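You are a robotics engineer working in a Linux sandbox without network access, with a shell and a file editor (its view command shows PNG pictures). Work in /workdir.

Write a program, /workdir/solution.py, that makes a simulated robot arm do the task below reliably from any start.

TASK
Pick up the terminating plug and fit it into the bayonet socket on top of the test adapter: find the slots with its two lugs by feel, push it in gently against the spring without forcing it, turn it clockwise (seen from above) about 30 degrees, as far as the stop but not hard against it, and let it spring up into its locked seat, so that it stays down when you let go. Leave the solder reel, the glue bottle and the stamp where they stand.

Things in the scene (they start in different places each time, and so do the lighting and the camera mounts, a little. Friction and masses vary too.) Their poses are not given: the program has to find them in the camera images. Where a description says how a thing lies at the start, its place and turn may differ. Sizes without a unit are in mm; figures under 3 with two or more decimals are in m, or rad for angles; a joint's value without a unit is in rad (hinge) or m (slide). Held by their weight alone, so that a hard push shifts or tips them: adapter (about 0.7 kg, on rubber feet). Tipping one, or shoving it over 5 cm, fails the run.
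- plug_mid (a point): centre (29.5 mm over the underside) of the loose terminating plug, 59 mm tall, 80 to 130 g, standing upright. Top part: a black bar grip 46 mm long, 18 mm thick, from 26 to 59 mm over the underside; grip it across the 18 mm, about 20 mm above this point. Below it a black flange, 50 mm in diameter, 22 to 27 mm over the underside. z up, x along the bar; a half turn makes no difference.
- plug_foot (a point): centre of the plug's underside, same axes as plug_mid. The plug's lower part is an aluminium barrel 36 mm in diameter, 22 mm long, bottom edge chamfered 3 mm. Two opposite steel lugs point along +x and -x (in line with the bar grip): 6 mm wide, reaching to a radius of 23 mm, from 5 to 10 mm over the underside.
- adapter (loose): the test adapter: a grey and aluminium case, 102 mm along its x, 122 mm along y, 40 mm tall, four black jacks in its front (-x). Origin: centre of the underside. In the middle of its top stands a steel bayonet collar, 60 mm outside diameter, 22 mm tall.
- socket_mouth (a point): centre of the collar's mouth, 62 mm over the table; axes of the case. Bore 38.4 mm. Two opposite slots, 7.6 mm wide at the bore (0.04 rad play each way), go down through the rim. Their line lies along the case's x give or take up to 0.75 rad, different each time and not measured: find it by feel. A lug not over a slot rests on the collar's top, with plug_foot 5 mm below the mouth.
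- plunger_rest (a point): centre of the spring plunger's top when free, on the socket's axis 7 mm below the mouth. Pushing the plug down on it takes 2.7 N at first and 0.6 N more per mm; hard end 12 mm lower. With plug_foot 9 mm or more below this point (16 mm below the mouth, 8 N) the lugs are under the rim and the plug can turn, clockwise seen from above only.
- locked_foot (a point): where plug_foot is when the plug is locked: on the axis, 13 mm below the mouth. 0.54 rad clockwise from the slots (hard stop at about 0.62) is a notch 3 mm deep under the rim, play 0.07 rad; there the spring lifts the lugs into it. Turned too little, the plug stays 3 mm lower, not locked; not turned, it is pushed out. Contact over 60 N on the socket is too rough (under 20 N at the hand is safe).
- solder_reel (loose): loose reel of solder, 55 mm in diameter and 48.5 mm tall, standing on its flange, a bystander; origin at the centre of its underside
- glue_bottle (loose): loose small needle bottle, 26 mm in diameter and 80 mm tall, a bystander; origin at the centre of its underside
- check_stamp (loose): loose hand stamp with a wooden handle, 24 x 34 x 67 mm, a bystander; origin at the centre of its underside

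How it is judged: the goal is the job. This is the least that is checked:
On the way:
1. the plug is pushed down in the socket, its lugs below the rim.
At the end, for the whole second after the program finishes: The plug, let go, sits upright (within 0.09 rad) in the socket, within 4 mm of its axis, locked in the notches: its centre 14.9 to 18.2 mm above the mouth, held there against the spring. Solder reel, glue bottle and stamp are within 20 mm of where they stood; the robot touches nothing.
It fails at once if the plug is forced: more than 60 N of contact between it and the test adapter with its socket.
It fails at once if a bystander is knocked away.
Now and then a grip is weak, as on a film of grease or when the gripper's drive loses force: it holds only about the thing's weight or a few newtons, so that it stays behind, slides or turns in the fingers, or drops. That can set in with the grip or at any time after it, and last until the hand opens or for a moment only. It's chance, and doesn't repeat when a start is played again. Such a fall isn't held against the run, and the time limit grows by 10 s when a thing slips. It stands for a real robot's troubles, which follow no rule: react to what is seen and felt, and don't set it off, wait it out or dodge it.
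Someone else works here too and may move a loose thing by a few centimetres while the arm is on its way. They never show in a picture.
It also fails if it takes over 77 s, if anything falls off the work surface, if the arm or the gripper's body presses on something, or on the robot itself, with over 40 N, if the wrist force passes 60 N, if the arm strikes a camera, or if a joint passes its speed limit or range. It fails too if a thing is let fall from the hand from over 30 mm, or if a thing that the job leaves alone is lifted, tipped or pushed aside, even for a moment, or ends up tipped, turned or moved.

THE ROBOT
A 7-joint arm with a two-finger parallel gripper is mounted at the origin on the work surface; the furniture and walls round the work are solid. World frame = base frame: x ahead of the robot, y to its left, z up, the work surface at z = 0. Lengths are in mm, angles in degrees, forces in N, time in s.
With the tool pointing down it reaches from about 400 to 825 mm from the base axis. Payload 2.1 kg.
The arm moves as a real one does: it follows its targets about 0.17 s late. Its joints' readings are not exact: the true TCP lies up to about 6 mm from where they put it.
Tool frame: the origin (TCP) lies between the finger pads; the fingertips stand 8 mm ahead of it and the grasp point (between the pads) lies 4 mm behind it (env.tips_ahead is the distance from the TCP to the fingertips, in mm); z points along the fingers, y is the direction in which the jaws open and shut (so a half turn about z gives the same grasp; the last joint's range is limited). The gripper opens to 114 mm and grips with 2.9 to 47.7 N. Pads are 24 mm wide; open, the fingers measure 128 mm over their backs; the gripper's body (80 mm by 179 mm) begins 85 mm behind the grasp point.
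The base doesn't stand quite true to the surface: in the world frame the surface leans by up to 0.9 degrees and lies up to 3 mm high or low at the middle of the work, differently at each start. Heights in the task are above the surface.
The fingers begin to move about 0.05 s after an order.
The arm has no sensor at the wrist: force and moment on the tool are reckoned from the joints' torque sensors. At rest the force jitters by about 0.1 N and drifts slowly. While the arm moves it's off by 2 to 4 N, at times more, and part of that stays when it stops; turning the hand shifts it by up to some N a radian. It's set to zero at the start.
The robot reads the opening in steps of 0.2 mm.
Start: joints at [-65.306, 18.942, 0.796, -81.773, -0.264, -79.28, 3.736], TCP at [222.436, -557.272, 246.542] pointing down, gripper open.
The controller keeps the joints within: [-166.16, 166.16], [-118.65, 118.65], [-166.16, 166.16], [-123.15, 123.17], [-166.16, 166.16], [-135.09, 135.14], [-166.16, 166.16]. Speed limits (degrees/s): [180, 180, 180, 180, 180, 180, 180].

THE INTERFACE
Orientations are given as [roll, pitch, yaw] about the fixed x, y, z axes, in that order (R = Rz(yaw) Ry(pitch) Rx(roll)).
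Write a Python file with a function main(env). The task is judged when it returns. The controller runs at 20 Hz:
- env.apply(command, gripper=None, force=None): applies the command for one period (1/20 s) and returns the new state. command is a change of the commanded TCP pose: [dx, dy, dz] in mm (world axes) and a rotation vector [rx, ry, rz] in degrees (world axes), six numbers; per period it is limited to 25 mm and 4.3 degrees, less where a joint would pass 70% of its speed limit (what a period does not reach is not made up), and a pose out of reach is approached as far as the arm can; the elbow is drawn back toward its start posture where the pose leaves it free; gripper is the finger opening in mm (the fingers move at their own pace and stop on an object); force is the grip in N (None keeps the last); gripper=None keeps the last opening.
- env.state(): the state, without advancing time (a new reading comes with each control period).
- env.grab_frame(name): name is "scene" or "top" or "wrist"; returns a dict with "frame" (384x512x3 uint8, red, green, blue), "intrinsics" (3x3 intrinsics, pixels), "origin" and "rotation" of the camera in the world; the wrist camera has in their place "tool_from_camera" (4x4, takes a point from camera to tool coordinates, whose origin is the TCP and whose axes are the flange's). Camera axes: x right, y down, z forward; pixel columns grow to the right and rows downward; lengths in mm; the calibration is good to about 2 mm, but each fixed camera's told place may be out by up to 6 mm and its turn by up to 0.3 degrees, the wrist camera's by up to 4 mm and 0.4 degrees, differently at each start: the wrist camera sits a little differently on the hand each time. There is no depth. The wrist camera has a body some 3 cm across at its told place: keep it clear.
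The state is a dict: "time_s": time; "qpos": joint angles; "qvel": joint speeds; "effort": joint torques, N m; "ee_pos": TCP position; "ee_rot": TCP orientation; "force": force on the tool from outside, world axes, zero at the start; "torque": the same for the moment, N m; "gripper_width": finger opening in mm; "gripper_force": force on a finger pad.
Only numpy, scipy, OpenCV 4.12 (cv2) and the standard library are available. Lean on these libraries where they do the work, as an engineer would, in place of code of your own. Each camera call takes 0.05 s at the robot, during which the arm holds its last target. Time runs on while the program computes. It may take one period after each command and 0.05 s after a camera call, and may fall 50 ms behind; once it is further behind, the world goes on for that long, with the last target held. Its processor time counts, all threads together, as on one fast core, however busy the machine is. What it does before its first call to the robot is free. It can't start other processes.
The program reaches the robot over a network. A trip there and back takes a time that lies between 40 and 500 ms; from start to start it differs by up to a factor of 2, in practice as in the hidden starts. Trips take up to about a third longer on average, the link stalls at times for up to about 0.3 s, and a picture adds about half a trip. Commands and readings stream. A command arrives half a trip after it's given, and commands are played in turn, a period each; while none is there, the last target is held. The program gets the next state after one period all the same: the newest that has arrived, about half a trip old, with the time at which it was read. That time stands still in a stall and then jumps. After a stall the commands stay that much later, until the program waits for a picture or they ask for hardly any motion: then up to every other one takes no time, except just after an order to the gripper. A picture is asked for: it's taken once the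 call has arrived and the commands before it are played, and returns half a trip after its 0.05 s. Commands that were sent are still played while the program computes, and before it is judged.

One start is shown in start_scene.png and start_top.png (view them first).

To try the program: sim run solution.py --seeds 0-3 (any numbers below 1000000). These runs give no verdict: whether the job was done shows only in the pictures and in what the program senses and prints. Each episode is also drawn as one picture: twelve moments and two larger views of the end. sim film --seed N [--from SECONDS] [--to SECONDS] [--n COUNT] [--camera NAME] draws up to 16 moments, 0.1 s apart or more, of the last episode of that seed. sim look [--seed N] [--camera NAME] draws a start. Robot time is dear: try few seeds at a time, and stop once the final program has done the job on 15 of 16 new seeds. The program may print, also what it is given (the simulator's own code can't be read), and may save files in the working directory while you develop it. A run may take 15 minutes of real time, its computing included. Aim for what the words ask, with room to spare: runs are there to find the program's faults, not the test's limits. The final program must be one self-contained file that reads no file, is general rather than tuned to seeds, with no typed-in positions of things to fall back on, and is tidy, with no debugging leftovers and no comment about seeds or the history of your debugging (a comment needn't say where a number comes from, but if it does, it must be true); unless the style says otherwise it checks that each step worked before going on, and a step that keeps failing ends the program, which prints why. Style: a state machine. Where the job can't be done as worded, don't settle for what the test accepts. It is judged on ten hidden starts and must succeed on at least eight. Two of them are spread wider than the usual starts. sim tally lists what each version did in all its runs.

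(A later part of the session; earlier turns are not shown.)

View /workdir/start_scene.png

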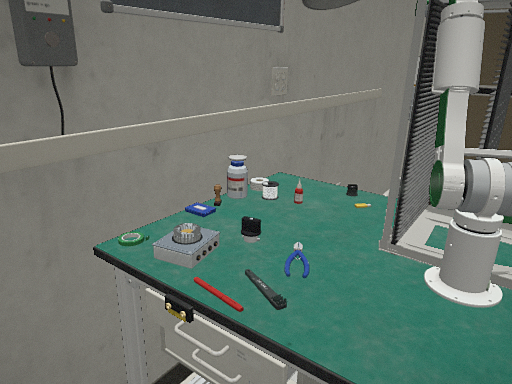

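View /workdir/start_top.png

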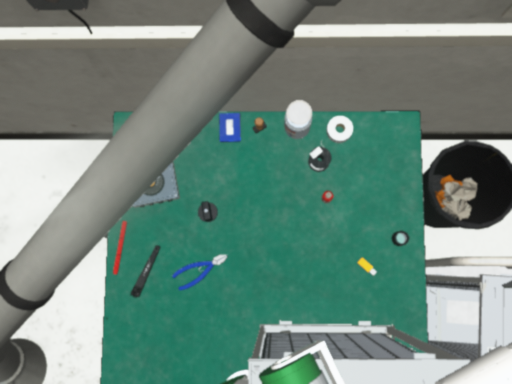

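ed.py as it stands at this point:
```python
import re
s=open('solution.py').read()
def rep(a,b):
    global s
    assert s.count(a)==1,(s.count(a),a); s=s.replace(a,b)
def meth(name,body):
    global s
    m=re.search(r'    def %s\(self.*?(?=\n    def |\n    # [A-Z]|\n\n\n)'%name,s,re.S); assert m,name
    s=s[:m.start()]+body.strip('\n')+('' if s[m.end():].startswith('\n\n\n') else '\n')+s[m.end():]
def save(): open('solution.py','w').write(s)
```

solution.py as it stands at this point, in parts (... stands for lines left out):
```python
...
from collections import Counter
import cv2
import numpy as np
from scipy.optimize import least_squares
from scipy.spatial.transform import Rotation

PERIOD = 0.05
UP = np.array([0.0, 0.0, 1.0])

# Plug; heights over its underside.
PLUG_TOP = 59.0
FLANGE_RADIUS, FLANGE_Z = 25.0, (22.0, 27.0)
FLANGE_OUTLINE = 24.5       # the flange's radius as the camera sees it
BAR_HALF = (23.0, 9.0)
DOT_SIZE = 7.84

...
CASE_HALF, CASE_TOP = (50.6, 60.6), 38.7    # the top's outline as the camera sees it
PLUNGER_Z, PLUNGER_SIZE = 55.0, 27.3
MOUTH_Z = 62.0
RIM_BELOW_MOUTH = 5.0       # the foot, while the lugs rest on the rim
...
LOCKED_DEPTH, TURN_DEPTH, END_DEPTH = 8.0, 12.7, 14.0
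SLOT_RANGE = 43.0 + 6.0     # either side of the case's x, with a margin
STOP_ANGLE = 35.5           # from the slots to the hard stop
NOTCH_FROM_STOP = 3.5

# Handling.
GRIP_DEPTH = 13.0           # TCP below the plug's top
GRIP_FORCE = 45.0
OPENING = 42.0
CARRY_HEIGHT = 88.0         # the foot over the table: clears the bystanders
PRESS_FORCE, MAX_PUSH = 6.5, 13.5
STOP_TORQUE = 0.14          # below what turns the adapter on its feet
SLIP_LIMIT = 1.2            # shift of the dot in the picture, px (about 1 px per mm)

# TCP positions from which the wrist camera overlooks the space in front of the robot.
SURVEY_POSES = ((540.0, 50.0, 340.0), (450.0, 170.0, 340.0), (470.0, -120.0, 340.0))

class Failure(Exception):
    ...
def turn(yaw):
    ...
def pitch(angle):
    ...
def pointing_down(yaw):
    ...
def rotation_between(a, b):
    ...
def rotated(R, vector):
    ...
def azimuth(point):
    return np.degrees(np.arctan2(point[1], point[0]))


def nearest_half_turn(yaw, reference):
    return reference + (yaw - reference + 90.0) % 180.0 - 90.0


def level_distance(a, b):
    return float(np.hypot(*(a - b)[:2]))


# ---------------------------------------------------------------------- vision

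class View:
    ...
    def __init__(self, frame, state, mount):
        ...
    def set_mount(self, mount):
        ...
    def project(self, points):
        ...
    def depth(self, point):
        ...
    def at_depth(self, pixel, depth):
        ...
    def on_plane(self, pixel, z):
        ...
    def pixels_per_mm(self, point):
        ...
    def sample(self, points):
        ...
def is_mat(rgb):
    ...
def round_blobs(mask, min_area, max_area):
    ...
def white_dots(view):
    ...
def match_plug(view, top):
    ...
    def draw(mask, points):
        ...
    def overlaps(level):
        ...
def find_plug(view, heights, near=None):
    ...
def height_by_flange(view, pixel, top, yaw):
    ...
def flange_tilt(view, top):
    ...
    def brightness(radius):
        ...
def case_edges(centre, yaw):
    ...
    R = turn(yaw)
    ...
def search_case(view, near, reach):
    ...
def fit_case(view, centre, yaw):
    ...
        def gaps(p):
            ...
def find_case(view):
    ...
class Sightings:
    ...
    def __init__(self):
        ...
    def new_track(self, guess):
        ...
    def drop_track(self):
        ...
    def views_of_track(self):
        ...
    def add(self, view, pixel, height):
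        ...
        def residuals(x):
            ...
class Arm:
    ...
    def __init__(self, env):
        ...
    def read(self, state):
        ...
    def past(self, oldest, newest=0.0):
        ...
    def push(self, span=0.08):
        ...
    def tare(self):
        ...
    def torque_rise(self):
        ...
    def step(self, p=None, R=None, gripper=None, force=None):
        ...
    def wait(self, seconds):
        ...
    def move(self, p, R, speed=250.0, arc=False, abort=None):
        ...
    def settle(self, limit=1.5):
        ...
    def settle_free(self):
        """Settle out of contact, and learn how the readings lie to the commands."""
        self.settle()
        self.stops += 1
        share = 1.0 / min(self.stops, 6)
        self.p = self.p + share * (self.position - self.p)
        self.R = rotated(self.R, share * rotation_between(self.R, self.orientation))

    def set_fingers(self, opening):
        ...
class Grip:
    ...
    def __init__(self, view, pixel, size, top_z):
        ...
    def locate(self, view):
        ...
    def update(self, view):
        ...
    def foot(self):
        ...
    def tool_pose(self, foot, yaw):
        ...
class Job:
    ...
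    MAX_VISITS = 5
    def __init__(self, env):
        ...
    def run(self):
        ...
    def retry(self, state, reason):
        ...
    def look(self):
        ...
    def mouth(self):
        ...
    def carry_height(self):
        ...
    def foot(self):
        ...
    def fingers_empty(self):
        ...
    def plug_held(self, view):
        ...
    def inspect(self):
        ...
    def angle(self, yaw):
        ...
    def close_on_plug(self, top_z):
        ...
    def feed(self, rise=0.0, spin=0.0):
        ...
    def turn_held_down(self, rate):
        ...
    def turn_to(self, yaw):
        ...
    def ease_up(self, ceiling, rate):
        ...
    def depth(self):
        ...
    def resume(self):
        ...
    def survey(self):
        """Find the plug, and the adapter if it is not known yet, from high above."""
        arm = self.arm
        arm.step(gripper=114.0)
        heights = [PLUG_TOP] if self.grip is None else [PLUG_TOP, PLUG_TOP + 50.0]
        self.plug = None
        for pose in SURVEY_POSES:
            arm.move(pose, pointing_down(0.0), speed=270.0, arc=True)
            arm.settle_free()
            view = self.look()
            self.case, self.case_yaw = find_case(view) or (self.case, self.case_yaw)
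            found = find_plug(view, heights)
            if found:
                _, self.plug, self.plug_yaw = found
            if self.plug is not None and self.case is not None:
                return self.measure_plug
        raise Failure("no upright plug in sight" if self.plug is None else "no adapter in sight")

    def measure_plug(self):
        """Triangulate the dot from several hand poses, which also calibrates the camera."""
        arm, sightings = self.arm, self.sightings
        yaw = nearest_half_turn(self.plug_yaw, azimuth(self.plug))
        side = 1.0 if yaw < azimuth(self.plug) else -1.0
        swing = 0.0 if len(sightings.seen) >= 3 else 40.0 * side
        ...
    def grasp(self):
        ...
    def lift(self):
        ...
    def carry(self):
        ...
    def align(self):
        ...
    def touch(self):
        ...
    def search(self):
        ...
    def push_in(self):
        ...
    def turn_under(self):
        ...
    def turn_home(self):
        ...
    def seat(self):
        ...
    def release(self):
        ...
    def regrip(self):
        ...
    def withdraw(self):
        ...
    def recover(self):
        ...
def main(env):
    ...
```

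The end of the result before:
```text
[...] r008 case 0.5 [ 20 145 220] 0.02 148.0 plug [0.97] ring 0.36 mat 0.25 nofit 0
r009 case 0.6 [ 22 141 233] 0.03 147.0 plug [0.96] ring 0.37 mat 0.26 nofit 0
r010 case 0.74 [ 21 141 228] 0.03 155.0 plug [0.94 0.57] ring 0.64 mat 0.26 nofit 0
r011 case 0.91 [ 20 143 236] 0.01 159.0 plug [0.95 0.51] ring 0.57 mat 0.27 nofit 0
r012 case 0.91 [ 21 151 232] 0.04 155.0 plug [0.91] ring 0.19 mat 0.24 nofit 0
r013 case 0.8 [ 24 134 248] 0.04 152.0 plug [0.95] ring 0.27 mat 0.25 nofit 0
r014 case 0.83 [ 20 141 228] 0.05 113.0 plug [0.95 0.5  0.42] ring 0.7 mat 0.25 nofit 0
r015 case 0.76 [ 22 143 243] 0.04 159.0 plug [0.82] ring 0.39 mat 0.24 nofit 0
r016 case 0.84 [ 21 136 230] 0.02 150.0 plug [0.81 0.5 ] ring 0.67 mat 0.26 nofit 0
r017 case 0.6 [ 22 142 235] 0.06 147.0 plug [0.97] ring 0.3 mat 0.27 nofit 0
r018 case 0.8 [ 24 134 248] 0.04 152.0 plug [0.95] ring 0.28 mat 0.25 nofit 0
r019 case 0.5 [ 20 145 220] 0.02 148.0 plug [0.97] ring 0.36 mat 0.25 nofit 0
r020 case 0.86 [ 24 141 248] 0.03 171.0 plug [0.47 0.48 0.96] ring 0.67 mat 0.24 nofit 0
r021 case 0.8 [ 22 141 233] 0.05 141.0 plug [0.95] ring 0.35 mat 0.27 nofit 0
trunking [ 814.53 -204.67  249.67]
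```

```bash
cd /workdir; cat > t9.py <<'E'
import pickle,glob,sys
from solution import *
np.set_printoptions(precision=2,suppress=True,linewidth=200)
yy,xx=np.mgrid[:384,:512];W=[]
for fn in sorted(glob.glob('d/r*')):
    L,P,M=pickle.load(open(fn,'rb'));miss=0
    for p in P:
        v=View(p,p['st'],p['mount']);D=white_dots(v)
        if p['state'] in('survey','measure_plug'):
            f=find_plug(v,[59,109]);D=[d for d in D if f and np.allclose(d[0],f[0])]
        else: D=[d for d in D if np.hypot(*(d[0]-[290,235]))<45 and 10.5<d[1]<18]
        if not D: print('miss',fn,p['state']);continue
        d=D[0];b=np.hypot(xx-d[0][0],yy-d[0][1])-d[1]/2;g=v.image.min(2);u=d[0].astype(int)
        W.append((np.percentile(g[(b>1.2)&(b<2.6)],85)/np.median(g[b<-1]),np.median(g[b<-1]),fn,p['state']))
W.sort();print(len(W),W[-4:],min(w[1] for w in W))
E
python3 t9.py; awk 'length>110' solution.py | wc -l; sed -n '/^class Job/,$p' solution.py
```

```text
miss d/r006_806.pkl survey
miss d/r006_806.pkl survey
miss d/r006_806.pkl survey
427 [(np.float64(0.42036290322580644), np.float64(248.0), 'd/r005_603.pkl', 'measure_plug'), (np.float64(0.42338709677419356), np.float64(248.0), 'd/r005_603.pkl', 'measure_plug'), (np.float64(0.43842364532019706), np.float64(203.0), 'd/r014_16.pkl', 'measure_plug'), (np.float64(0.4502702702702703), np.float64(185.0), 'd/r002_606.pkl', 'survey')] 184.0
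0
class Job:
    """Each state is a method that returns the next state, or None when the job is done."""

    MAX_VISITS = 5

    def __init__(self, env):
        self.env = env
        self.arm = Arm(env)
        self.sightings = Sightings()
        self.plug = self.plug_yaw = None    # the dot and bar of the standing plug
        self.case = self.case_yaw = None    # centre and yaw of the case's top
        self.grip = None
        self.rim = None                     # TCP height with the lugs on the rim
        self.slot = None                    # the slots' angle from the case's x
        self.turned = False                 # the lugs have been turned under the rim
        self.visits = Counter()
        self.reason = ""

    def run(self):
        state = self.survey
        while state is not None:
            self.visits[state.__name__] += 1
            if self.visits[state.__name__] > self.MAX_VISITS:
                raise Failure(f"step '{state.__name__}' keeps failing: {self.reason}")
            print(f"{self.arm.state['time_s']:5.1f} s  {state.__name__}")
            state = state()

    def retry(self, state, reason):
        self.reason = reason
        print(f"         {reason}")
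        return state

    # Helpers.

    def look(self):
        frame = self.env.grab_frame("wrist")
        self.arm.read(self.env.state())
        return View(frame, self.arm.state, self.sightings.mount)

    def mouth(self):
        return self.case + (MOUTH_Z - CASE_TOP) * UP

    def carry_height(self):
        return self.case[2] - CASE_TOP + CARRY_HEIGHT

    def foot(self):
        return self.arm.position + self.arm.orientation @ self.grip.foot()

    def fingers_empty(self):
        return self.arm.state["gripper_width"] < 14.0

    def plug_held(self, view):
        self.grip.update(view)
        return not self.fingers_empty()

    def inspect(self):
        """Check on case and grip; returns the state that deals with a bad grip, or None."""
        view = self.look()
        self.case_yaw = (fit_case(view, self.case, self.case_yaw) or (None, self.case_yaw))[1]
        if not self.plug_held(view):
            return self.retry(self.recover, "the plug has left the hand")
        if self.grip.slip > SLIP_LIMIT or self.arm.weakened:
            return self.retry(self.regrip, "the grip is weak or the plug has slipped")
        return None

    def angle(self, yaw):
        """How far a hand yaw is clockwise from the slots."""
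        return nearest_half_turn(self.case_yaw + self.slot - yaw, 0.0)

    def close_on_plug(self, top_z):
        """Close the fingers and note the grip; False if the bar is not between them."""
        self.arm.set_fingers(0.0)
        view = self.look()
        if abs(self.arm.state["gripper_width"] - 2.0 * BAR_HALF[1]) > 2.0:
            return False
        for pixel, size in white_dots(view):
            top = view.on_plane(pixel, top_z)
            if level_distance(top, view.tcp) < 10.0 and abs(size / view.pixels_per_mm(top) - DOT_SIZE) < 1.0:
                self.grip = Grip(view, pixel, size, top_z)
                return True
        return False

    def feed(self, rise=0.0, spin=0.0):
        """One period in the socket at the given rates, turning about the plug's own axis.

        Motion waits while the readings stall or the hand lags behind its commands.
        """
        arm = self.arm
        if arm.stale > 1:
            rise = spin = 0.0
        if np.sign(spin) * rotation_between(arm.orientation, arm.R)[2] > 1.2 + 0.25 * abs(spin):
            spin = 0.0
        R = turn(spin * PERIOD) @ arm.R
        arm.step(arm.p + (arm.R - R) @ self.grip.foot() + rise * PERIOD * UP, R)

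    def turn_held_down(self, rate):
        """One period of turning clockwise; False once the hand no longer holds the spring down."""
        arm = self.arm
        self.feed(rise=max(0.0, arm.push(0.2) - MAX_PUSH + 1.5), spin=-rate)
        return arm.push(0.2) > 3.0 and not arm.weakened

    def turn_to(self, yaw):
        arm = self.arm
        R = turn(yaw - azimuth(arm.R[:, 0])) @ arm.R
        arm.move(arm.p + (arm.R - R) @ self.grip.foot(), R)
        arm.wait(0.2)

    def ease_up(self, ceiling, rate):
        """Follow the spring up to `ceiling`, or until the plug stops rising, without pulling."""
        arm = self.arm
        for _ in range(140):
            if arm.push() < 3.2 or arm.position[2] > ceiling:
                break
            self.feed(rise=rate if arm.p[2] < ceiling + 3.0 else 0.3 * rate)
        arm.step(np.r_[arm.p[:2], arm.position[2]])
        arm.wait(0.2)

    def depth(self):
        """How far the plug is below where its lugs would rest on the rim, going by the pictures."""
        return self.mouth()[2] - RIM_BELOW_MOUTH - self.foot()[2]

    def resume(self):
        """The state to go on with after a fresh grip on a plug that stands in the socket."""
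        self.rim = None
        self.turned = self.slot is not None and self.depth() > 5.0
        return self.push_in if self.turned else self.touch

    # States.

    def survey(self):
        """Find the plug, and the adapter if it is not known yet, from high above."""
        arm = self.arm
        arm.step(gripper=114.0)
        heights = [PLUG_TOP] if self.grip is None else [PLUG_TOP, PLUG_TOP + 50.0]
        self.plug = None
        for pose in SURVEY_POSES:
            arm.move(pose, pointing_down(0.0), speed=270.0, arc=True)
            arm.settle_free()
            view = self.look()
            self.case, self.case_yaw = find_case(view) or (self.case, self.case_yaw)
            found = find_plug(view, heights)
            if found:
                _, self.plug, self.plug_yaw = found
            if self.plug is not None and self.case is not None:
                return self.measure_plug
        raise Failure("no upright plug in sight" if self.plug is None else "no adapter in sight")

    def measure_plug(self):
        """Triangulate the dot from several hand poses, which also calibrates the camera."""
        arm, sightings = self.arm, self.sightings
        yaw = nearest_half_turn(self.plug_yaw, azimuth(self.plug))
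        side = 1.0 if yaw < azimuth(self.plug) else -1.0
        swing = 0.0 if len(sightings.seen) >= 3 else 40.0 * side
        sightings.new_track(self.plug)
        for turns, offset in ((2, (-20, 50 * side, 95)), (1, (-20, -50 * side, 95)), (0, (0, 0, 45))):
            hand_yaw = nearest_half_turn(self.plug_yaw, yaw) + turns * swing
            arm.step(gripper=114.0 if turns else 70.0)
            arm.move(self.plug + turn(hand_yaw) @ offset, pointing_down(hand_yaw))
            arm.settle_free()
            view = self.look()
            found = find_plug(view, [self.plug[2]], near=self.plug)
            if found is None:
                sightings.drop_track()
                return self.retry(self.recover, "the plug is not where it was seen")
            pixel, top, self.plug_yaw = found
            if level_distance(top, self.plug) > (np.inf, 12.0, 4.0)[sightings.views_of_track()]:
                sightings.drop_track()
                self.plug = top
                return self.retry(self.measure_plug, "the plug has been moved")
            self.plug = sightings.add(view, pixel, height_by_flange(view, *found))
        return self.grasp

    def grasp(self):
        arm = self.arm
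        R = pointing_down(nearest_half_turn(self.plug_yaw, arm.yaw))
        arm.step(gripper=OPENING + 10.0)
        arm.move(self.plug + 16.0 * UP, R, speed=100.0)
        arm.settle()
        view = self.look()
        if not any(level_distance(view.on_plane(pixel, self.plug[2]), self.plug) < 3.0
                   for pixel, _ in white_dots(view)):
            return self.retry(self.recover, "the plug has been moved")
        arm.step(gripper=OPENING)
        arm.tare()
        if not arm.move(self.plug - GRIP_DEPTH * UP, R, speed=35.0, abort=lambda: arm.push() > 7.0):
            return self.retry(self.recover, "the hand met something on the way down")
        arm.settle()
        if not self.close_on_plug(self.plug[2]):
            return self.retry(self.recover, "the fingers did not close on the bar")
        if level_distance(self.plug, self.case) < 8.0:
            return self.resume()
        return self.lift

    def lift(self):
        """Raise the plug, first a little to see that it comes along, then to carrying height."""
        arm = self.arm
        start = arm.p
        arm.tare()
        if not arm.move(start + 10.0 * UP, arm.R, speed=25.0, abort=lambda: arm.push() < -6.0):
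            return self.retry(self.recover, "the plug is caught on something")
        arm.wait(0.2)
        if not self.plug_held(self.look()):
            return self.retry(self.recover, "the plug stayed behind")
        if self.grip.slip < SLIP_LIMIT and not arm.weakened:
            rise = max(self.carry_height() - self.foot()[2], 0.0)
            if arm.move(arm.p + rise * UP, arm.R, speed=120.0, abort=lambda: arm.weakened):
                return self.carry
            if not self.plug_held(self.look()):
                return self.retry(self.recover, "the plug has dropped")
        slid = max(self.grip.dot[2] - self.grip.first_dot[2], 0.0)
        arm.move(start + slid * UP, arm.R, speed=100.0)
        arm.settle()
        arm.set_fingers(OPENING)
        return self.retry(self.grasp, "the grip is weak: the plug is set down again")

    def carry(self):
        foot = np.r_[self.case[:2], self.carry_height()]
        yaw = nearest_half_turn(self.case_yaw, azimuth(self.case)) + SLOT_RANGE
        if not self.arm.move(*self.grip.tool_pose(foot, yaw), speed=180.0, abort=self.fingers_empty):
            return self.retry(self.recover, "the plug has dropped")
        return self.align

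    def align(self):
        """Bring the foot just over the mouth, at the start of the slots' range."""
        arm = self.arm
        for attempt in range(6):
            arm.settle()
            view = self.look()
            if not self.plug_held(view):
                return self.retry(self.recover, "the plug has dropped")
            fit = fit_case(view, self.case, self.case_yaw)
            fit = fit or fit_case(view, *search_case(view, self.case, 70.0)[1:])
            if fit is None:
                arm.move(arm.p + arm.R @ [-25.0, 0.0, 0.0] + 12.0 * UP, arm.R)
                continue
            self.case = fit[0]
            self.case_yaw = nearest_half_turn(fit[1], azimuth(self.case))
            foot, yaw = self.mouth() + 5.0 * UP, self.case_yaw + SLOT_RANGE
            off, slack = level_distance(foot, self.foot()), 2.0 + 0.5 * attempt
            lined_up = max(off, abs(foot[2] - self.foot()[2]), abs(yaw - arm.yaw)) < slack
            if off > 10.0:
                arm.move(*self.grip.tool_pose(np.r_[foot[:2], self.foot()[2]], yaw), speed=120.0)
            arm.move(*self.grip.tool_pose(foot, yaw), speed=60.0)
            if lined_up:
                arm.tare()
                self.turned = False
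                return self.touch
        raise Failure("cannot line the plug up with the socket")

    def touch(self):
        """Lower the barrel into the bore until the lugs press lightly on the rim."""
        arm = self.arm
        for _ in range(160):
            if arm.push() > PRESS_FORCE - 2.0 or self.depth() > 4.5:
                break
            self.feed(rise=-2.5 if arm.push() > 2.0 else -4.5 if self.depth() > -3.0 else -8.0)
        arm.wait(0.2)
        remedy = self.inspect()
        if remedy:
            return remedy
        if self.depth() < (-7.0 if self.visits["withdraw"] else -3.2):
            return self.retry(self.withdraw, "the barrel has missed the bore")
        if self.depth() > 3.5:
            self.rim, self.slot = None, arm.yaw - self.case_yaw
            return self.push_in
        return self.search

    def search(self):
        """Turn clockwise under a light press until the lugs drop into the slots."""
        arm = self.arm
        arm.wait(0.2)
        start = arm.position[2]
        for _ in range(400):
            height = arm.position[2] - 0.4 + 0.35 * (arm.push(0.2) - PRESS_FORCE)
            self.feed(rise=np.clip(4.0 * (height - arm.p[2]), -3.0, 3.0), spin=-10.0)
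            before = np.median(arm.past(0.8, 0.25), axis=0)
            sunk, eased = before[3] - arm.position[2], before[5] - arm.zero - arm.push(0.0)
            dropped = (sunk > 0.4 and eased > 2.5) or sunk > 1.4
            if dropped or arm.position[2] < start - 2.5:
                self.rim = before[3] if dropped else None
                self.slot = arm.yaw - self.case_yaw + (-2.0 if dropped else 2.0)
                self.turn_to(self.case_yaw + self.slot)
                return self.inspect() or self.push_in
            if arm.weakened or arm.yaw < self.case_yaw - SLOT_RANGE - 2.0:
                break
        return self.inspect() or self.retry(self.withdraw, "felt no slots")

    def push_in(self):
        """Push against the spring until the lugs are under the rim."""
        arm = self.arm
        start = arm.position[2]
        goal = start - END_DEPTH - 2.0 if self.rim is None else self.rim - TURN_DEPTH
        for _ in range(140):
            if arm.position[2] < goal + 0.8 or arm.push() > MAX_PUSH or arm.weakened:
                break
            self.feed(rise=-6.0 if arm.p[2] > goal and arm.push() < 10.0 else -2.0)
        bottomed = arm.position[2] >= goal + 0.8
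        arm.step(np.r_[arm.p[:2], arm.position[2] if bottomed else goal])
        arm.wait(0.2)
        remedy = self.inspect()
        if remedy:
            return remedy
        if not self.turned and self.depth() < 6.0:
            self.turn_to(arm.yaw + 6.0)
            return self.retry(self.search, "the lugs are not in the slots")
        if self.rim is None:
            self.rim = arm.position[2] + END_DEPTH
        return self.turn_home if self.turned else self.turn_under

    def turn_under(self):
        """Turn the lugs under the rim; if the adapter turns along, they are not deep enough."""
        arm = self.arm
        for _ in range(80):
            if self.angle(azimuth(arm.R[:, 0])) > 10.0 or not self.turn_held_down(9.0):
                break
        arm.wait(0.15)
        remedy = self.inspect()
        self.turned = self.angle(arm.yaw) > 6.5
        if remedy:
            return remedy
        if not self.turned:
            self.turn_to(arm.yaw + self.angle(arm.yaw))
            self.rim = None
            return self.retry(self.push_in, "the lugs did not pass under the rim")
        return self.turn_home

    def turn_home(self):
        """Turn on, creep up to the stop, and ease back to the middle of the notches.

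        The torque reading is rough, so a light rise counts only where the stop can be.
        """
        arm = self.arm
        for _ in range(300):
            ahead, angle = self.angle(azimuth(arm.R[:, 0])), self.angle(arm.yaw)
            if not self.turn_held_down(12.0 if ahead < STOP_ANGLE - 2.5 else 2.7):
                break
            if angle > STOP_ANGLE - 1.0 and arm.torque_rise() > STOP_TORQUE:
                break
            if angle > STOP_ANGLE - 5.0 and arm.torque_rise() > 2.0 * STOP_TORQUE:
                break
            if angle > STOP_ANGLE + 6.5:
                break
        at_stop = self.angle(arm.yaw) > STOP_ANGLE - 5.0
        self.turn_to(arm.yaw + (NOTCH_FROM_STOP if at_stop else 0.0))
        remedy = self.inspect()
        if remedy:
            return remedy
        if not at_stop:
            self.rim = None
            return self.retry(self.push_in, "lost the spring's push while turning")
        return self.seat

    def seat(self):
        """Let the spring lift the lugs: only in the notches can they rise above the rim's underside."""
        arm = self.arm
        self.ease_up(self.rim - LOCKED_DEPTH - 1.2, 4.0)
        remedy = self.inspect()
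        if remedy:
            return remedy
        if self.rim - arm.position[2] > LOCKED_DEPTH + 1.6:
            self.rim = None
            return self.retry(self.push_in, "the lugs did not rise into the notches")
        return self.release

    def release(self):
        """Let go, see that the plug stays down, and move clear."""
        arm = self.arm
        locked = np.r_[self.case[:2], self.rim - LOCKED_DEPTH - self.grip.dot[2]]
        arm.set_fingers(OPENING)
        arm.settle()
        found = self.grip.locate(self.look())
        if found is None or abs(found[1][2] - locked[2]) > 3.5 or level_distance(found[1], locked) > 8.0:
            return self.retry(self.recover, "the plug did not stay down")
        arm.move(arm.p + 60.0 * UP, arm.R, speed=100.0)
        arm.settle()
        return None

    def regrip(self):
        """Take the load off, let the socket hold the plug, and grip it afresh."""
        arm = self.arm
        if self.turned:
            self.ease_up(arm.position[2] + self.grip.first_dot[2] - self.grip.dot[2], 5.0)
        else:
            self.ease_up(arm.position[2] + 2.0 * END_DEPTH, 8.0)
        arm.set_fingers(OPENING)
        arm.settle()
        found = self.grip.locate(self.look())
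        if found is None or level_distance(found[1], self.case) > 9.0:
            return self.retry(self.recover, "the plug does not stand in the socket")
        top = np.r_[self.case[:2], found[1][2]]
        arm.move(top - GRIP_DEPTH * UP, pointing_down(arm.yaw), speed=30.0)
        arm.settle()
        if not self.close_on_plug(top[2]):
            return self.retry(self.recover, "the fingers did not close on the bar")
        return self.resume()

    def withdraw(self):
        """Lift the plug out of the bore to line it up again."""
        arm = self.arm
        rise = self.mouth()[2] + 12.0 - self.foot()[2]
        if not arm.move(arm.p + rise * UP, arm.R, speed=12.0, abort=lambda: arm.push() < -5.0):
            raise Failure("the plug is stuck in the socket")
        return self.align

    def recover(self):
        """Open the empty hand, rise and start again from the pictures."""
        arm = self.arm
        arm.set_fingers(OPENING)
        arm.move(np.r_[arm.p[:2], max(arm.p[2], 170.0)], arm.R)
        return self.survey


def main(env):
    try:
        Job(env).run()
        print("The plug is locked in the socket.")
    except Failure as failure:
        print(f"Gave up: {failure}")
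```

```bash
cd /workdir; python3 -c "
import pickle,glob,numpy as np
np.set_printoptions(precision=0,suppress=True,linewidth=200)
Q=[];X=[]
for fn in sorted(glob.glob('d/r*')):
    L,P,M=pickle.load(open(fn,'rb'));Q+=[l[0]['qpos'] for l in L];X+=[l[0]['ee_pos'] for l in L]
Q=np.array(Q);X=np.array(X);r=np.hypot(X[:,0],X[:,1]);print(Q.min(0),Q.max(0),r.min(),r.max())
for i in np.argsort(Q[:,3])[:900:90]: print(Q[i],r[i].round(),X[i,2].round())
"
```

```text
[ -65.   -1.  -13. -119.   -7.  -89.  -83.] [ 35.  36.  23. -78.   3. -49. 109.] 395.17006292688325 679.7299459826824
[  10.   12.   -6. -119.    2.  -49.  -21.] 435.0 50.0
[   5.   13.   -5. -118.    1.  -49.  -77.] 446.0 49.0
[  10.    8.   -9. -117.    2.  -55.   10.] 429.0 92.0
[  10.    8.   -9. -117.    1.  -55.   10.] 429.0 95.0
[  10.    0.   -2. -117.   -0.  -63.   56.] 403.0 154.0
[   9.    7.   -8. -116.    1.  -56.   -5.] 428.0 105.0
[  10.    8.   -9. -116.    1.  -56.    9.] 429.0 102.0
[  -2.    1.   -6. -116.    0.  -63.   46.] 407.0 151.0
[  -0.   15.   -6. -115.    2.  -50.   88.] 461.0 52.0
[  13.    7.  -12. -115.    2.  -59.   42.] 428.0 120.0
```

```bash
cd /workdir; cat > e8.py <<'E'
import ed
from ed import rep,meth,save
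rep('''def level_distance(a, b):''','''def within_reach(point):
    """`point`, moved away from the base if it is too close to it."""
    return point * np.r_[[max(1.0, INNER_REACH / np.hypot(*point[:2]))] * 2, 1.0]


def level_distance(a, b):''')
rep("OPENING = 42.0\n","OPENING = 42.0\nINNER_REACH = 400.0\n")
rep("arm.move(self.plug + turn(hand_yaw) @ offset, ","arm.move(within_reach(self.plug + turn(hand_yaw) @ offset), ")
rep('''        share = 1.0 / min(self.stops, 6)
''','''        command_lost = np.linalg.norm(self.position - self.p) > 5.0
        share = 1.0 if command_lost else 1.0 / min(self.stops, 6)
''')
rep('''        for attempt in range(6):
            arm.settle()''','''        for attempt in range(6):
            arm.settle_free()''')
rep("        if found is None or abs(found[1][2] - locked[2]) > 3.5 or level_distance(found[1], locked) > 8.0:",
"        if found is None or not -2.3 < found[1][2] - locked[2] < 4.0 or level_distance(found[1], locked) > 8.0:".replace(" or level_distance(found[1], locked) > 8.0",""))
rep("locked = np.r_[self.case[:2], self.rim - LOCKED_DEPTH - self.grip.dot[2]]","locked_top = self.rim - LOCKED_DEPTH - self.grip.dot[2]")
rep("found[1][2] - locked[2]","found[1][2] - locked_top")
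rep('"""Find the plug, and the adapter if it is not known yet, from high above."""','"""Find plug and adapter from high above; a dropped plug may stand in the socket."""')
rep('"""Open the empty hand, rise and start again from the pictures."""','"""Open the hand, rise and start again from the pictures."""')
rep("# Plug; heights over its underside.","# Plug; heights over its underside. The dot is a white mark in the middle of its top.")
save()
E
python3 e8.py; python3 -m pyflakes solution.py 2>&1 | head -3; sim run solution.py --seeds 100-107 | grep -v '^ *[0-9.]* s  \(survey\|measure_plug\|grasp\|lift\|carry\|align\|touch\|search\|push_in\|turn_under\|turn_home\|seat\|release\)$'
```

```text
seed 100: ran (44.79 s, 0.08 s of it while the program computed)
  peaks (forces smoothed over 0.04 s; joint_speed as a share of its limit): {'wrist_N': 9.6, 'joint_speed': 0.47}
  printed:
    The plug is locked in the socket.
seed 101: ran (46.81 s, 0.07 s of it while the program computed)
  peaks (forces smoothed over 0.04 s; joint_speed as a share of its limit): {'wrist_N': 11.32, 'joint_speed': 0.42}
  printed:
    The plug is locked in the socket.
seed 102: ran (44.3 s, 0.07 s of it while the program computed)
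  peaks (forces smoothed over 0.04 s; joint_speed as a share of its limit): {'wrist_N': 9.45, 'joint_speed': 0.52}; upsets: ['plug was moved 26 mm at 5.4 s']
  printed:
    The plug is locked in the socket.
seed 103: ran (46.05 s, 0.07 s of it while the program computed)
  peaks (forces smoothed over 0.04 s; joint_speed as a share of its limit): {'wrist_N': 9.32, 'joint_speed': 0.42}; upsets: ['plug was moved 18 mm at 4.7 s']
  printed:
             the grip is weak: the plug is set down again
    The plug is locked in the socket.
seed 104: ran (36.0 s, 0.07 s of it while the program computed)
  peaks (forces smoothed over 0.04 s; joint_speed as a share of its limit): {'wrist_N': 9.5, 'joint_speed': 0.39}
  printed:
    The plug is locked in the socket.
seed 105: ran (44.12 s, 0.08 s of it while the program computed)
  peaks (forces smoothed over 0.04 s; joint_speed as a share of its limit): {'wrist_N': 9.75, 'joint_speed': 0.49}; upsets: ['plug was moved 29 mm at 5.3 s']
  printed:
    The plug is locked in the socket.
seed 106: ran (44.8 s, 0.08 s of it while the program computed)
  peaks (forces smoothed over 0.04 s; joint_speed as a share of its limit): {'wrist_N': 11.59, 'joint_speed': 0.4}
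  printed:
    The plug is locked in the socket.
seed 107: ran (39.96 s, 0.08 s of it while the program computed)
  peaks (forces smoothed over 0.04 s; joint_speed as a share of its limit): {'wrist_N': 8.53, 'joint_speed': 0.47}
  printed:
    The plug is locked in the socket.
seed 100 drawn, picture: /workdir/pics/film_33_100.png
seed 101 drawn, picture: /workdir/pics/film_33_101.png
seed 102 drawn, picture: /workdir/pics/film_33_102.png
seed 103 drawn, picture: /workdir/pics/film_33_103.png
seed 104 drawn, picture: /workdir/pics/film_33_104.png
seed 105 drawn, picture: /workdir/pics/film_33_105.png
seed 106 drawn, picture: /workdir/pics/film_33_106.png
seed 107 drawn, picture: /workdir/pics/film_33_107.png
8 run
```

```bash
cd /workdir; sim run solution.py --seeds 108-115 | grep -v '^ *[0-9.]* s  \(survey\|measure_plug\|grasp\|lift\|carry\|align\|touch\|search\|push_in\|turn_under\|turn_home\|seat\|release\)$'; python3 -c "
import cv2,glob,numpy as np
I=[cv2.resize(cv2.imread(glob.glob(f'pics/film_*_{s}.png')[0])[675:,:600],(480,360),interpolation=cv2.INTER_AREA) for s in range(100,116)]
cv2.imwrite('a.png',np.vstack([np.hstack(I[i:i+4]) for i in range(0,16,4)]))"
```

View /workdir/a.png

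```text
seed 108: ran (41.65 s, 0.05 s of it while the program computed)
  peaks (forces smoothed over 0.04 s; joint_speed as a share of its limit): {'wrist_N': 10.25, 'joint_speed': 0.43}; upsets: ['plug was moved 27 mm at 5.1 s']
  printed:
    The plug is locked in the socket.
seed 109: ran (41.68 s, 0.08 s of it while the program computed)
  peaks (forces smoothed over 0.04 s; joint_speed as a share of its limit): {'wrist_N': 10.15, 'joint_speed': 0.41}
  printed:
             the plug has been moved
    The plug is locked in the socket.
seed 110: ran (42.16 s, 0.09 s of it while the program computed)
  peaks (forces smoothed over 0.04 s; joint_speed as a share of its limit): {'wrist_N': 9.67, 'joint_speed': 0.41}
  printed:
    The plug is locked in the socket.
seed 111: ran (48.01 s, 0.05 s of it while the program computed)
  peaks (forces smoothed over 0.04 s; joint_speed as a share of its limit): {'wrist_N': 10.33, 'joint_speed': 0.42}
  printed:
             the grip is weak or the plug has slipped
     22.1 s  regrip
    The plug is locked in the socket.
seed 112: ran (39.21 s, 0.08 s of it while the program computed)
  peaks (forces smoothed over 0.04 s; joint_speed as a share of its limit): {'wrist_N': 9.66, 'joint_speed': 0.41}
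  printed:
    The plug is locked in the socket.
seed 113: ran (39.18 s, 0.09 s of it while the program computed)
  peaks (forces smoothed over 0.04 s; joint_speed as a share of its limit): {'wrist_N': 10.5, 'joint_speed': 0.51}
  printed:
    The plug is locked in the socket.
seed 114: ran (50.24 s, 0.07 s of it while the program computed)
  peaks (forces smoothed over 0.04 s; joint_speed as a share of its limit): {'wrist_N': 10.1, 'joint_speed': 0.43}
  printed:
             the grip is weak: the plug is set down again
    The plug is locked in the socket.
seed 115: ran (39.41 s, 0.08 s of it while the program computed)
  peaks (forces smoothed over 0.04 s; joint_speed as a share of its limit): {'wrist_N': 9.67, 'joint_speed': 0.42}
  printed:
    The plug is locked in the socket.
seed 108 drawn, picture: /workdir/pics/film_41_108.png
seed 109 drawn, picture: /workdir/pics/film_41_109.png
seed 110 drawn, picture: /workdir/pics/film_41_110.png
seed 111 drawn, picture: /workdir/pics/film_41_111.png
seed 112 drawn, picture: /workdir/pics/film_41_112.png
seed 113 drawn, picture: /workdir/pics/film_41_113.png
seed 114 drawn, picture: /workdir/pics/film_41_114.png
seed 115 drawn, picture: /workdir/pics/film_41_115.png
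8 run
```

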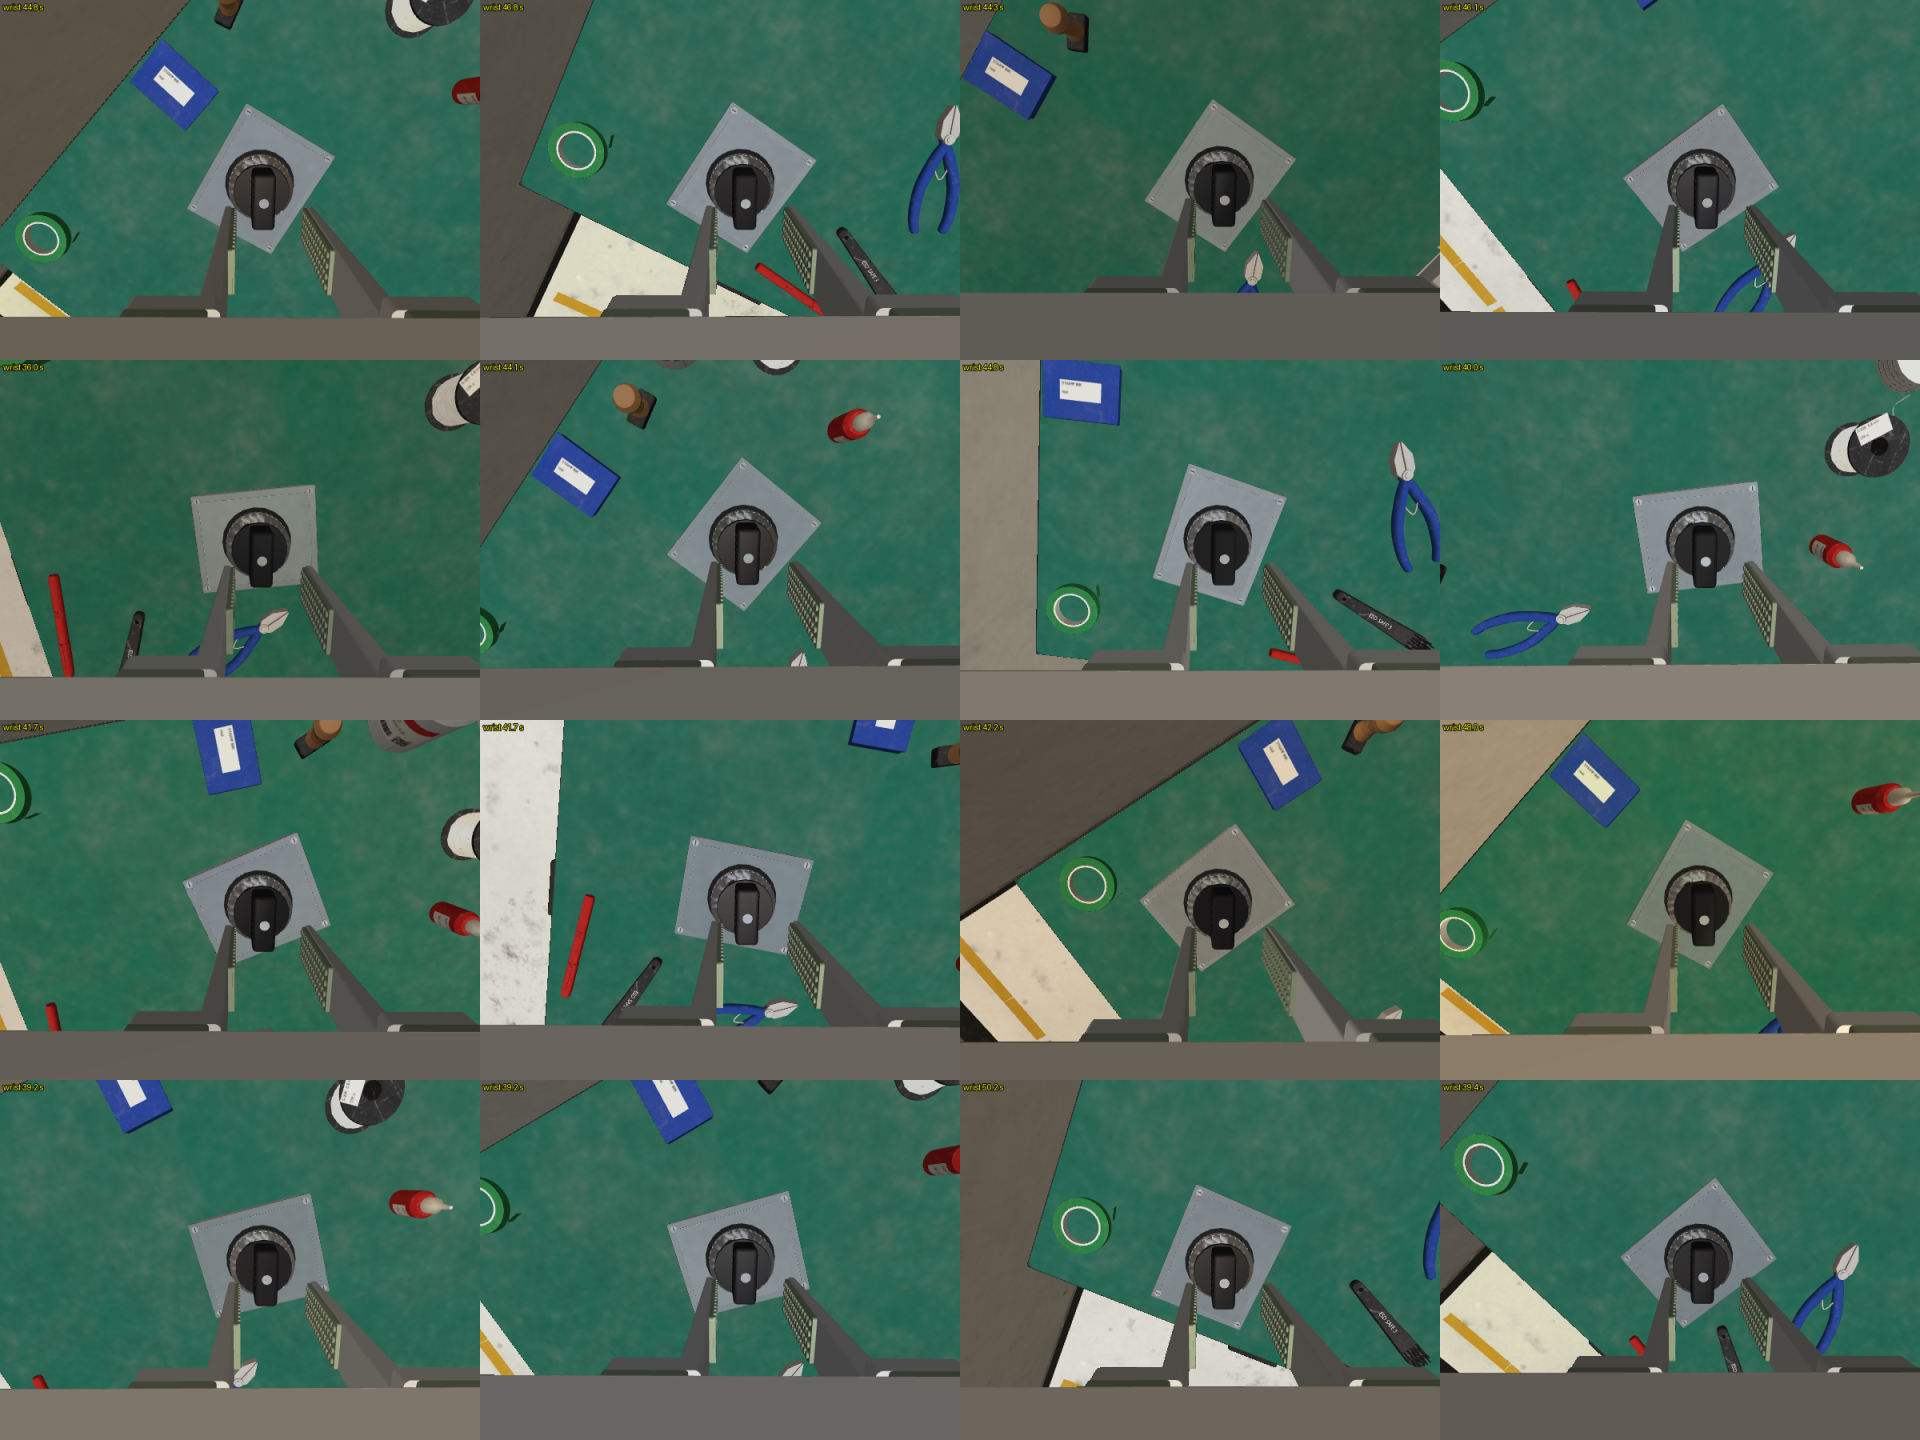

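```bash
cd /workdir; python3 -c "
import cv2,glob,numpy as np
I=[]
for s in range(100,116):
    f=cv2.imread(glob.glob(f'pics/film_*_{s}.png')[0])
    c=lambda y,x:cv2.resize(f[y+70:y+160,x+80:x+200],(240,180),interpolation=cv2.INTER_CUBIC)
    I.append(cv2.putText(np.hstack([c(0,0),c(450,900)]),str(s),(4,16),0,.6,(0,255,255),2))
cv2.imwrite('a.png',np.vstack([np.hstack(I[i:i+4]) for i in range(0,16,4)]))"; sim tally | tail -25; grep -n -i 'seed\|debug\|open(' solution.py; sed -n 1,50p solution.py
```

View /workdir/a.png

```text
versions 1-3: 3 runs
version 4, dev.py: 2 runs, on seeds 0-1; peak wrist force 14 N, highest fall 0 mm, largest shift of a thing to be left alone 0 mm
version 5, dev.py: 4 runs, on seeds 2-5; peak wrist force 12 N, highest fall 0 mm, largest shift of a thing to be left alone 0 mm
version 6, dev9.py: 1 runs, on seeds 9; peak wrist force 4 N, highest fall 68 mm, largest shift of a thing to be left alone 0 mm
version 7, dev8.py: 1 runs, on seeds 8; peak wrist force 9 N, highest fall 0 mm, largest shift of a thing to be left alone 0 mm
version 8, dev6.py: 1 runs, on seeds 6; peak wrist force 16 N, highest fall 0 mm, largest shift of a thing to be left alone 0 mm
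version 9, dev7.py: 1 runs, on seeds 7; peak wrist force 17 N, highest fall 0 mm, largest shift of a thing to be left alone 0 mm
version 10, dev.py: 8 runs, on seeds 10-17; peak wrist force 11 N, highest fall 0 mm, largest shift of a thing to be left alone 0 mm
version 11, dev6.py: 1 runs, on seeds 10; peak wrist force 10 N, highest fall 0 mm, largest shift of a thing to be left alone 0 mm
version 12, dev7.py: 1 runs, on seeds 6; peak wrist force 14 N, highest fall 0 mm, largest shift of a thing to be left alone 0 mm
version 13, dev8.py: 1 runs, on seeds 18; peak wrist force 9 N, highest fall 3 mm, largest shift of a thing to be left alone 0 mm
version 14, dev9.py: 1 runs, on seeds 19; peak wrist force 12 N, highest fall 0 mm, largest shift of a thing to be left alone 0 mm
version 15, solution.py as it stands: 16 runs, on seeds 100-115; peak wrist force 12 N, highest fall 0 mm, largest shift of a thing to be left alone 0 mm
"""Fit the terminating plug into the adapter's bayonet socket and lock it.

The wrist camera finds the plug (white dot on its black grip) and the socket
(brass plunger in a grey case) and watches the plug for slip in the fingers.
The slots, the stop and the locked seat are found by feel.
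Units: mm, degrees, N, N m, s. Yaw is positive anticlockwise seen from above.
"""
from collections import Counter

import cv2
import numpy as np
from scipy.optimize import least_squares
from scipy.spatial.transform import Rotation

PERIOD = 0.05
UP = np.array([0.0, 0.0, 1.0])

# Plug; heights over its underside. The dot is a white mark in the middle of its top.
PLUG_TOP = 59.0
FLANGE_RADIUS, FLANGE_Z = 25.0, (22.0, 27.0)
FLANGE_OUTLINE = 24.5       # the flange's radius as the camera sees it
BAR_HALF = (23.0, 9.0)
DOT_SIZE = 7.84

# Adapter; heights over the table.
CASE_HALF, CASE_TOP = (50.6, 60.6), 38.7    # the top's outline as the camera sees it
PLUNGER_Z, PLUNGER_SIZE = 55.0, 27.3
MOUTH_Z = 62.0
RIM_BELOW_MOUTH = 5.0       # the foot, while the lugs rest on the rim

# Depths of the plug below where its lugs rest on the rim.
LOCKED_DEPTH, TURN_DEPTH, END_DEPTH = 8.0, 12.7, 14.0
SLOT_RANGE = 43.0 + 6.0     # either side of the case's x, with a margin
STOP_ANGLE = 35.5           # from the slots to the hard stop
NOTCH_FROM_STOP = 3.5

# Handling.
GRIP_DEPTH = 13.0           # TCP below the plug's top
GRIP_FORCE = 45.0
OPENING = 42.0
INNER_REACH = 400.0
CARRY_HEIGHT = 88.0         # the foot over the table: clears the bystanders
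PRESS_FORCE, MAX_PUSH = 6.5, 13.5
STOP_TORQUE = 0.14          # below what turns the adapter on its feet
SLIP_LIMIT = 1.2            # shift of the dot in the picture, px (about 1 px per mm)

# TCP positions from which the wrist camera overlooks the space in front of the robot.
SURVEY_POSES = ((540.0, 50.0, 340.0), (450.0, 170.0, 340.0), (470.0, -120.0, 340.0))
```

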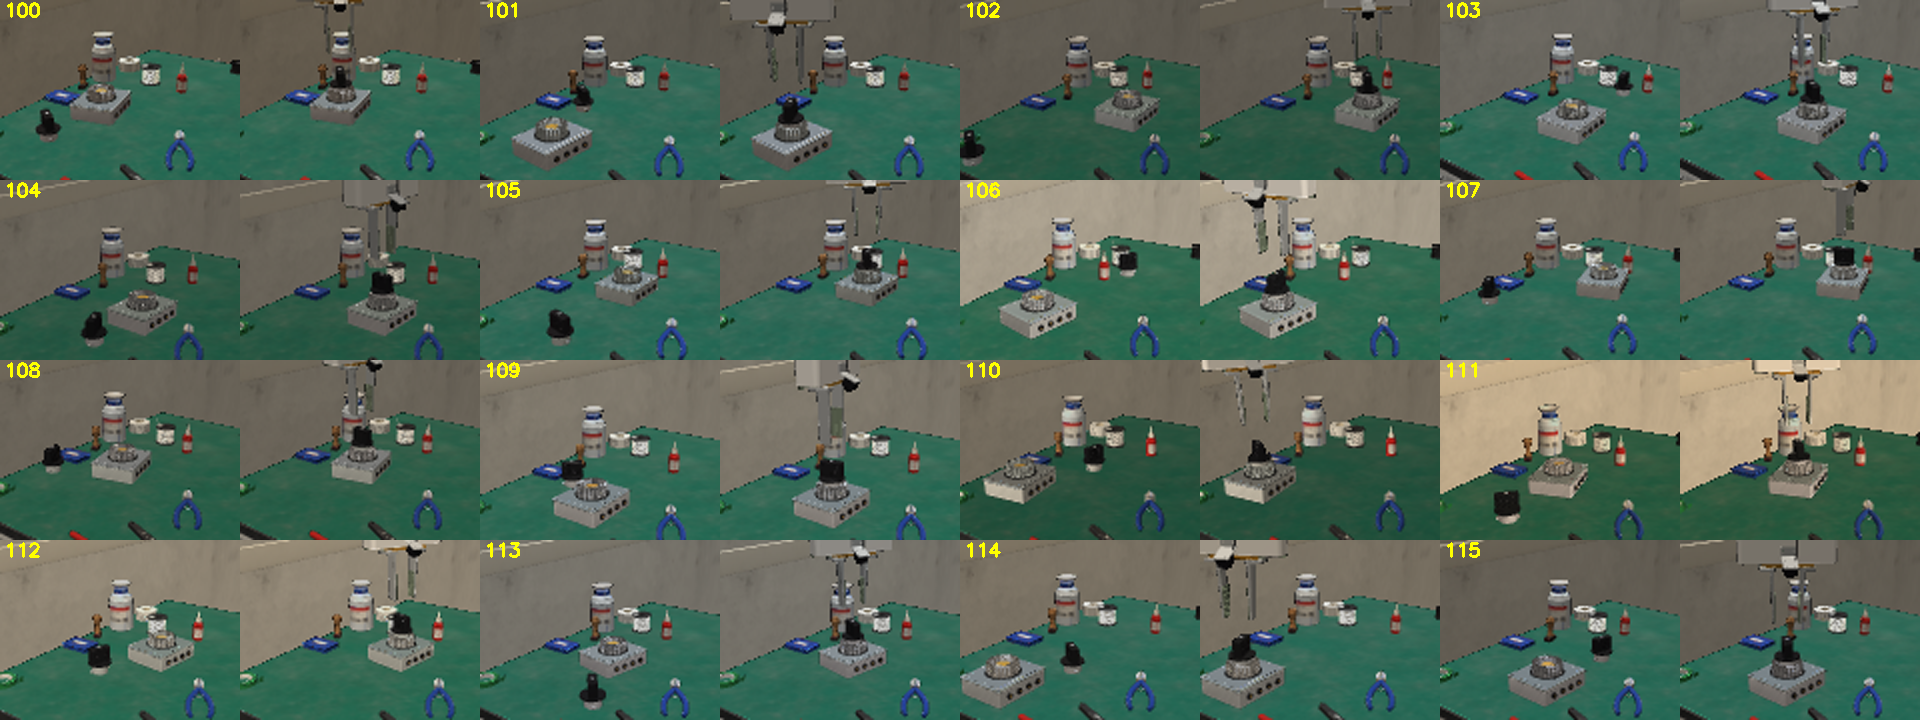

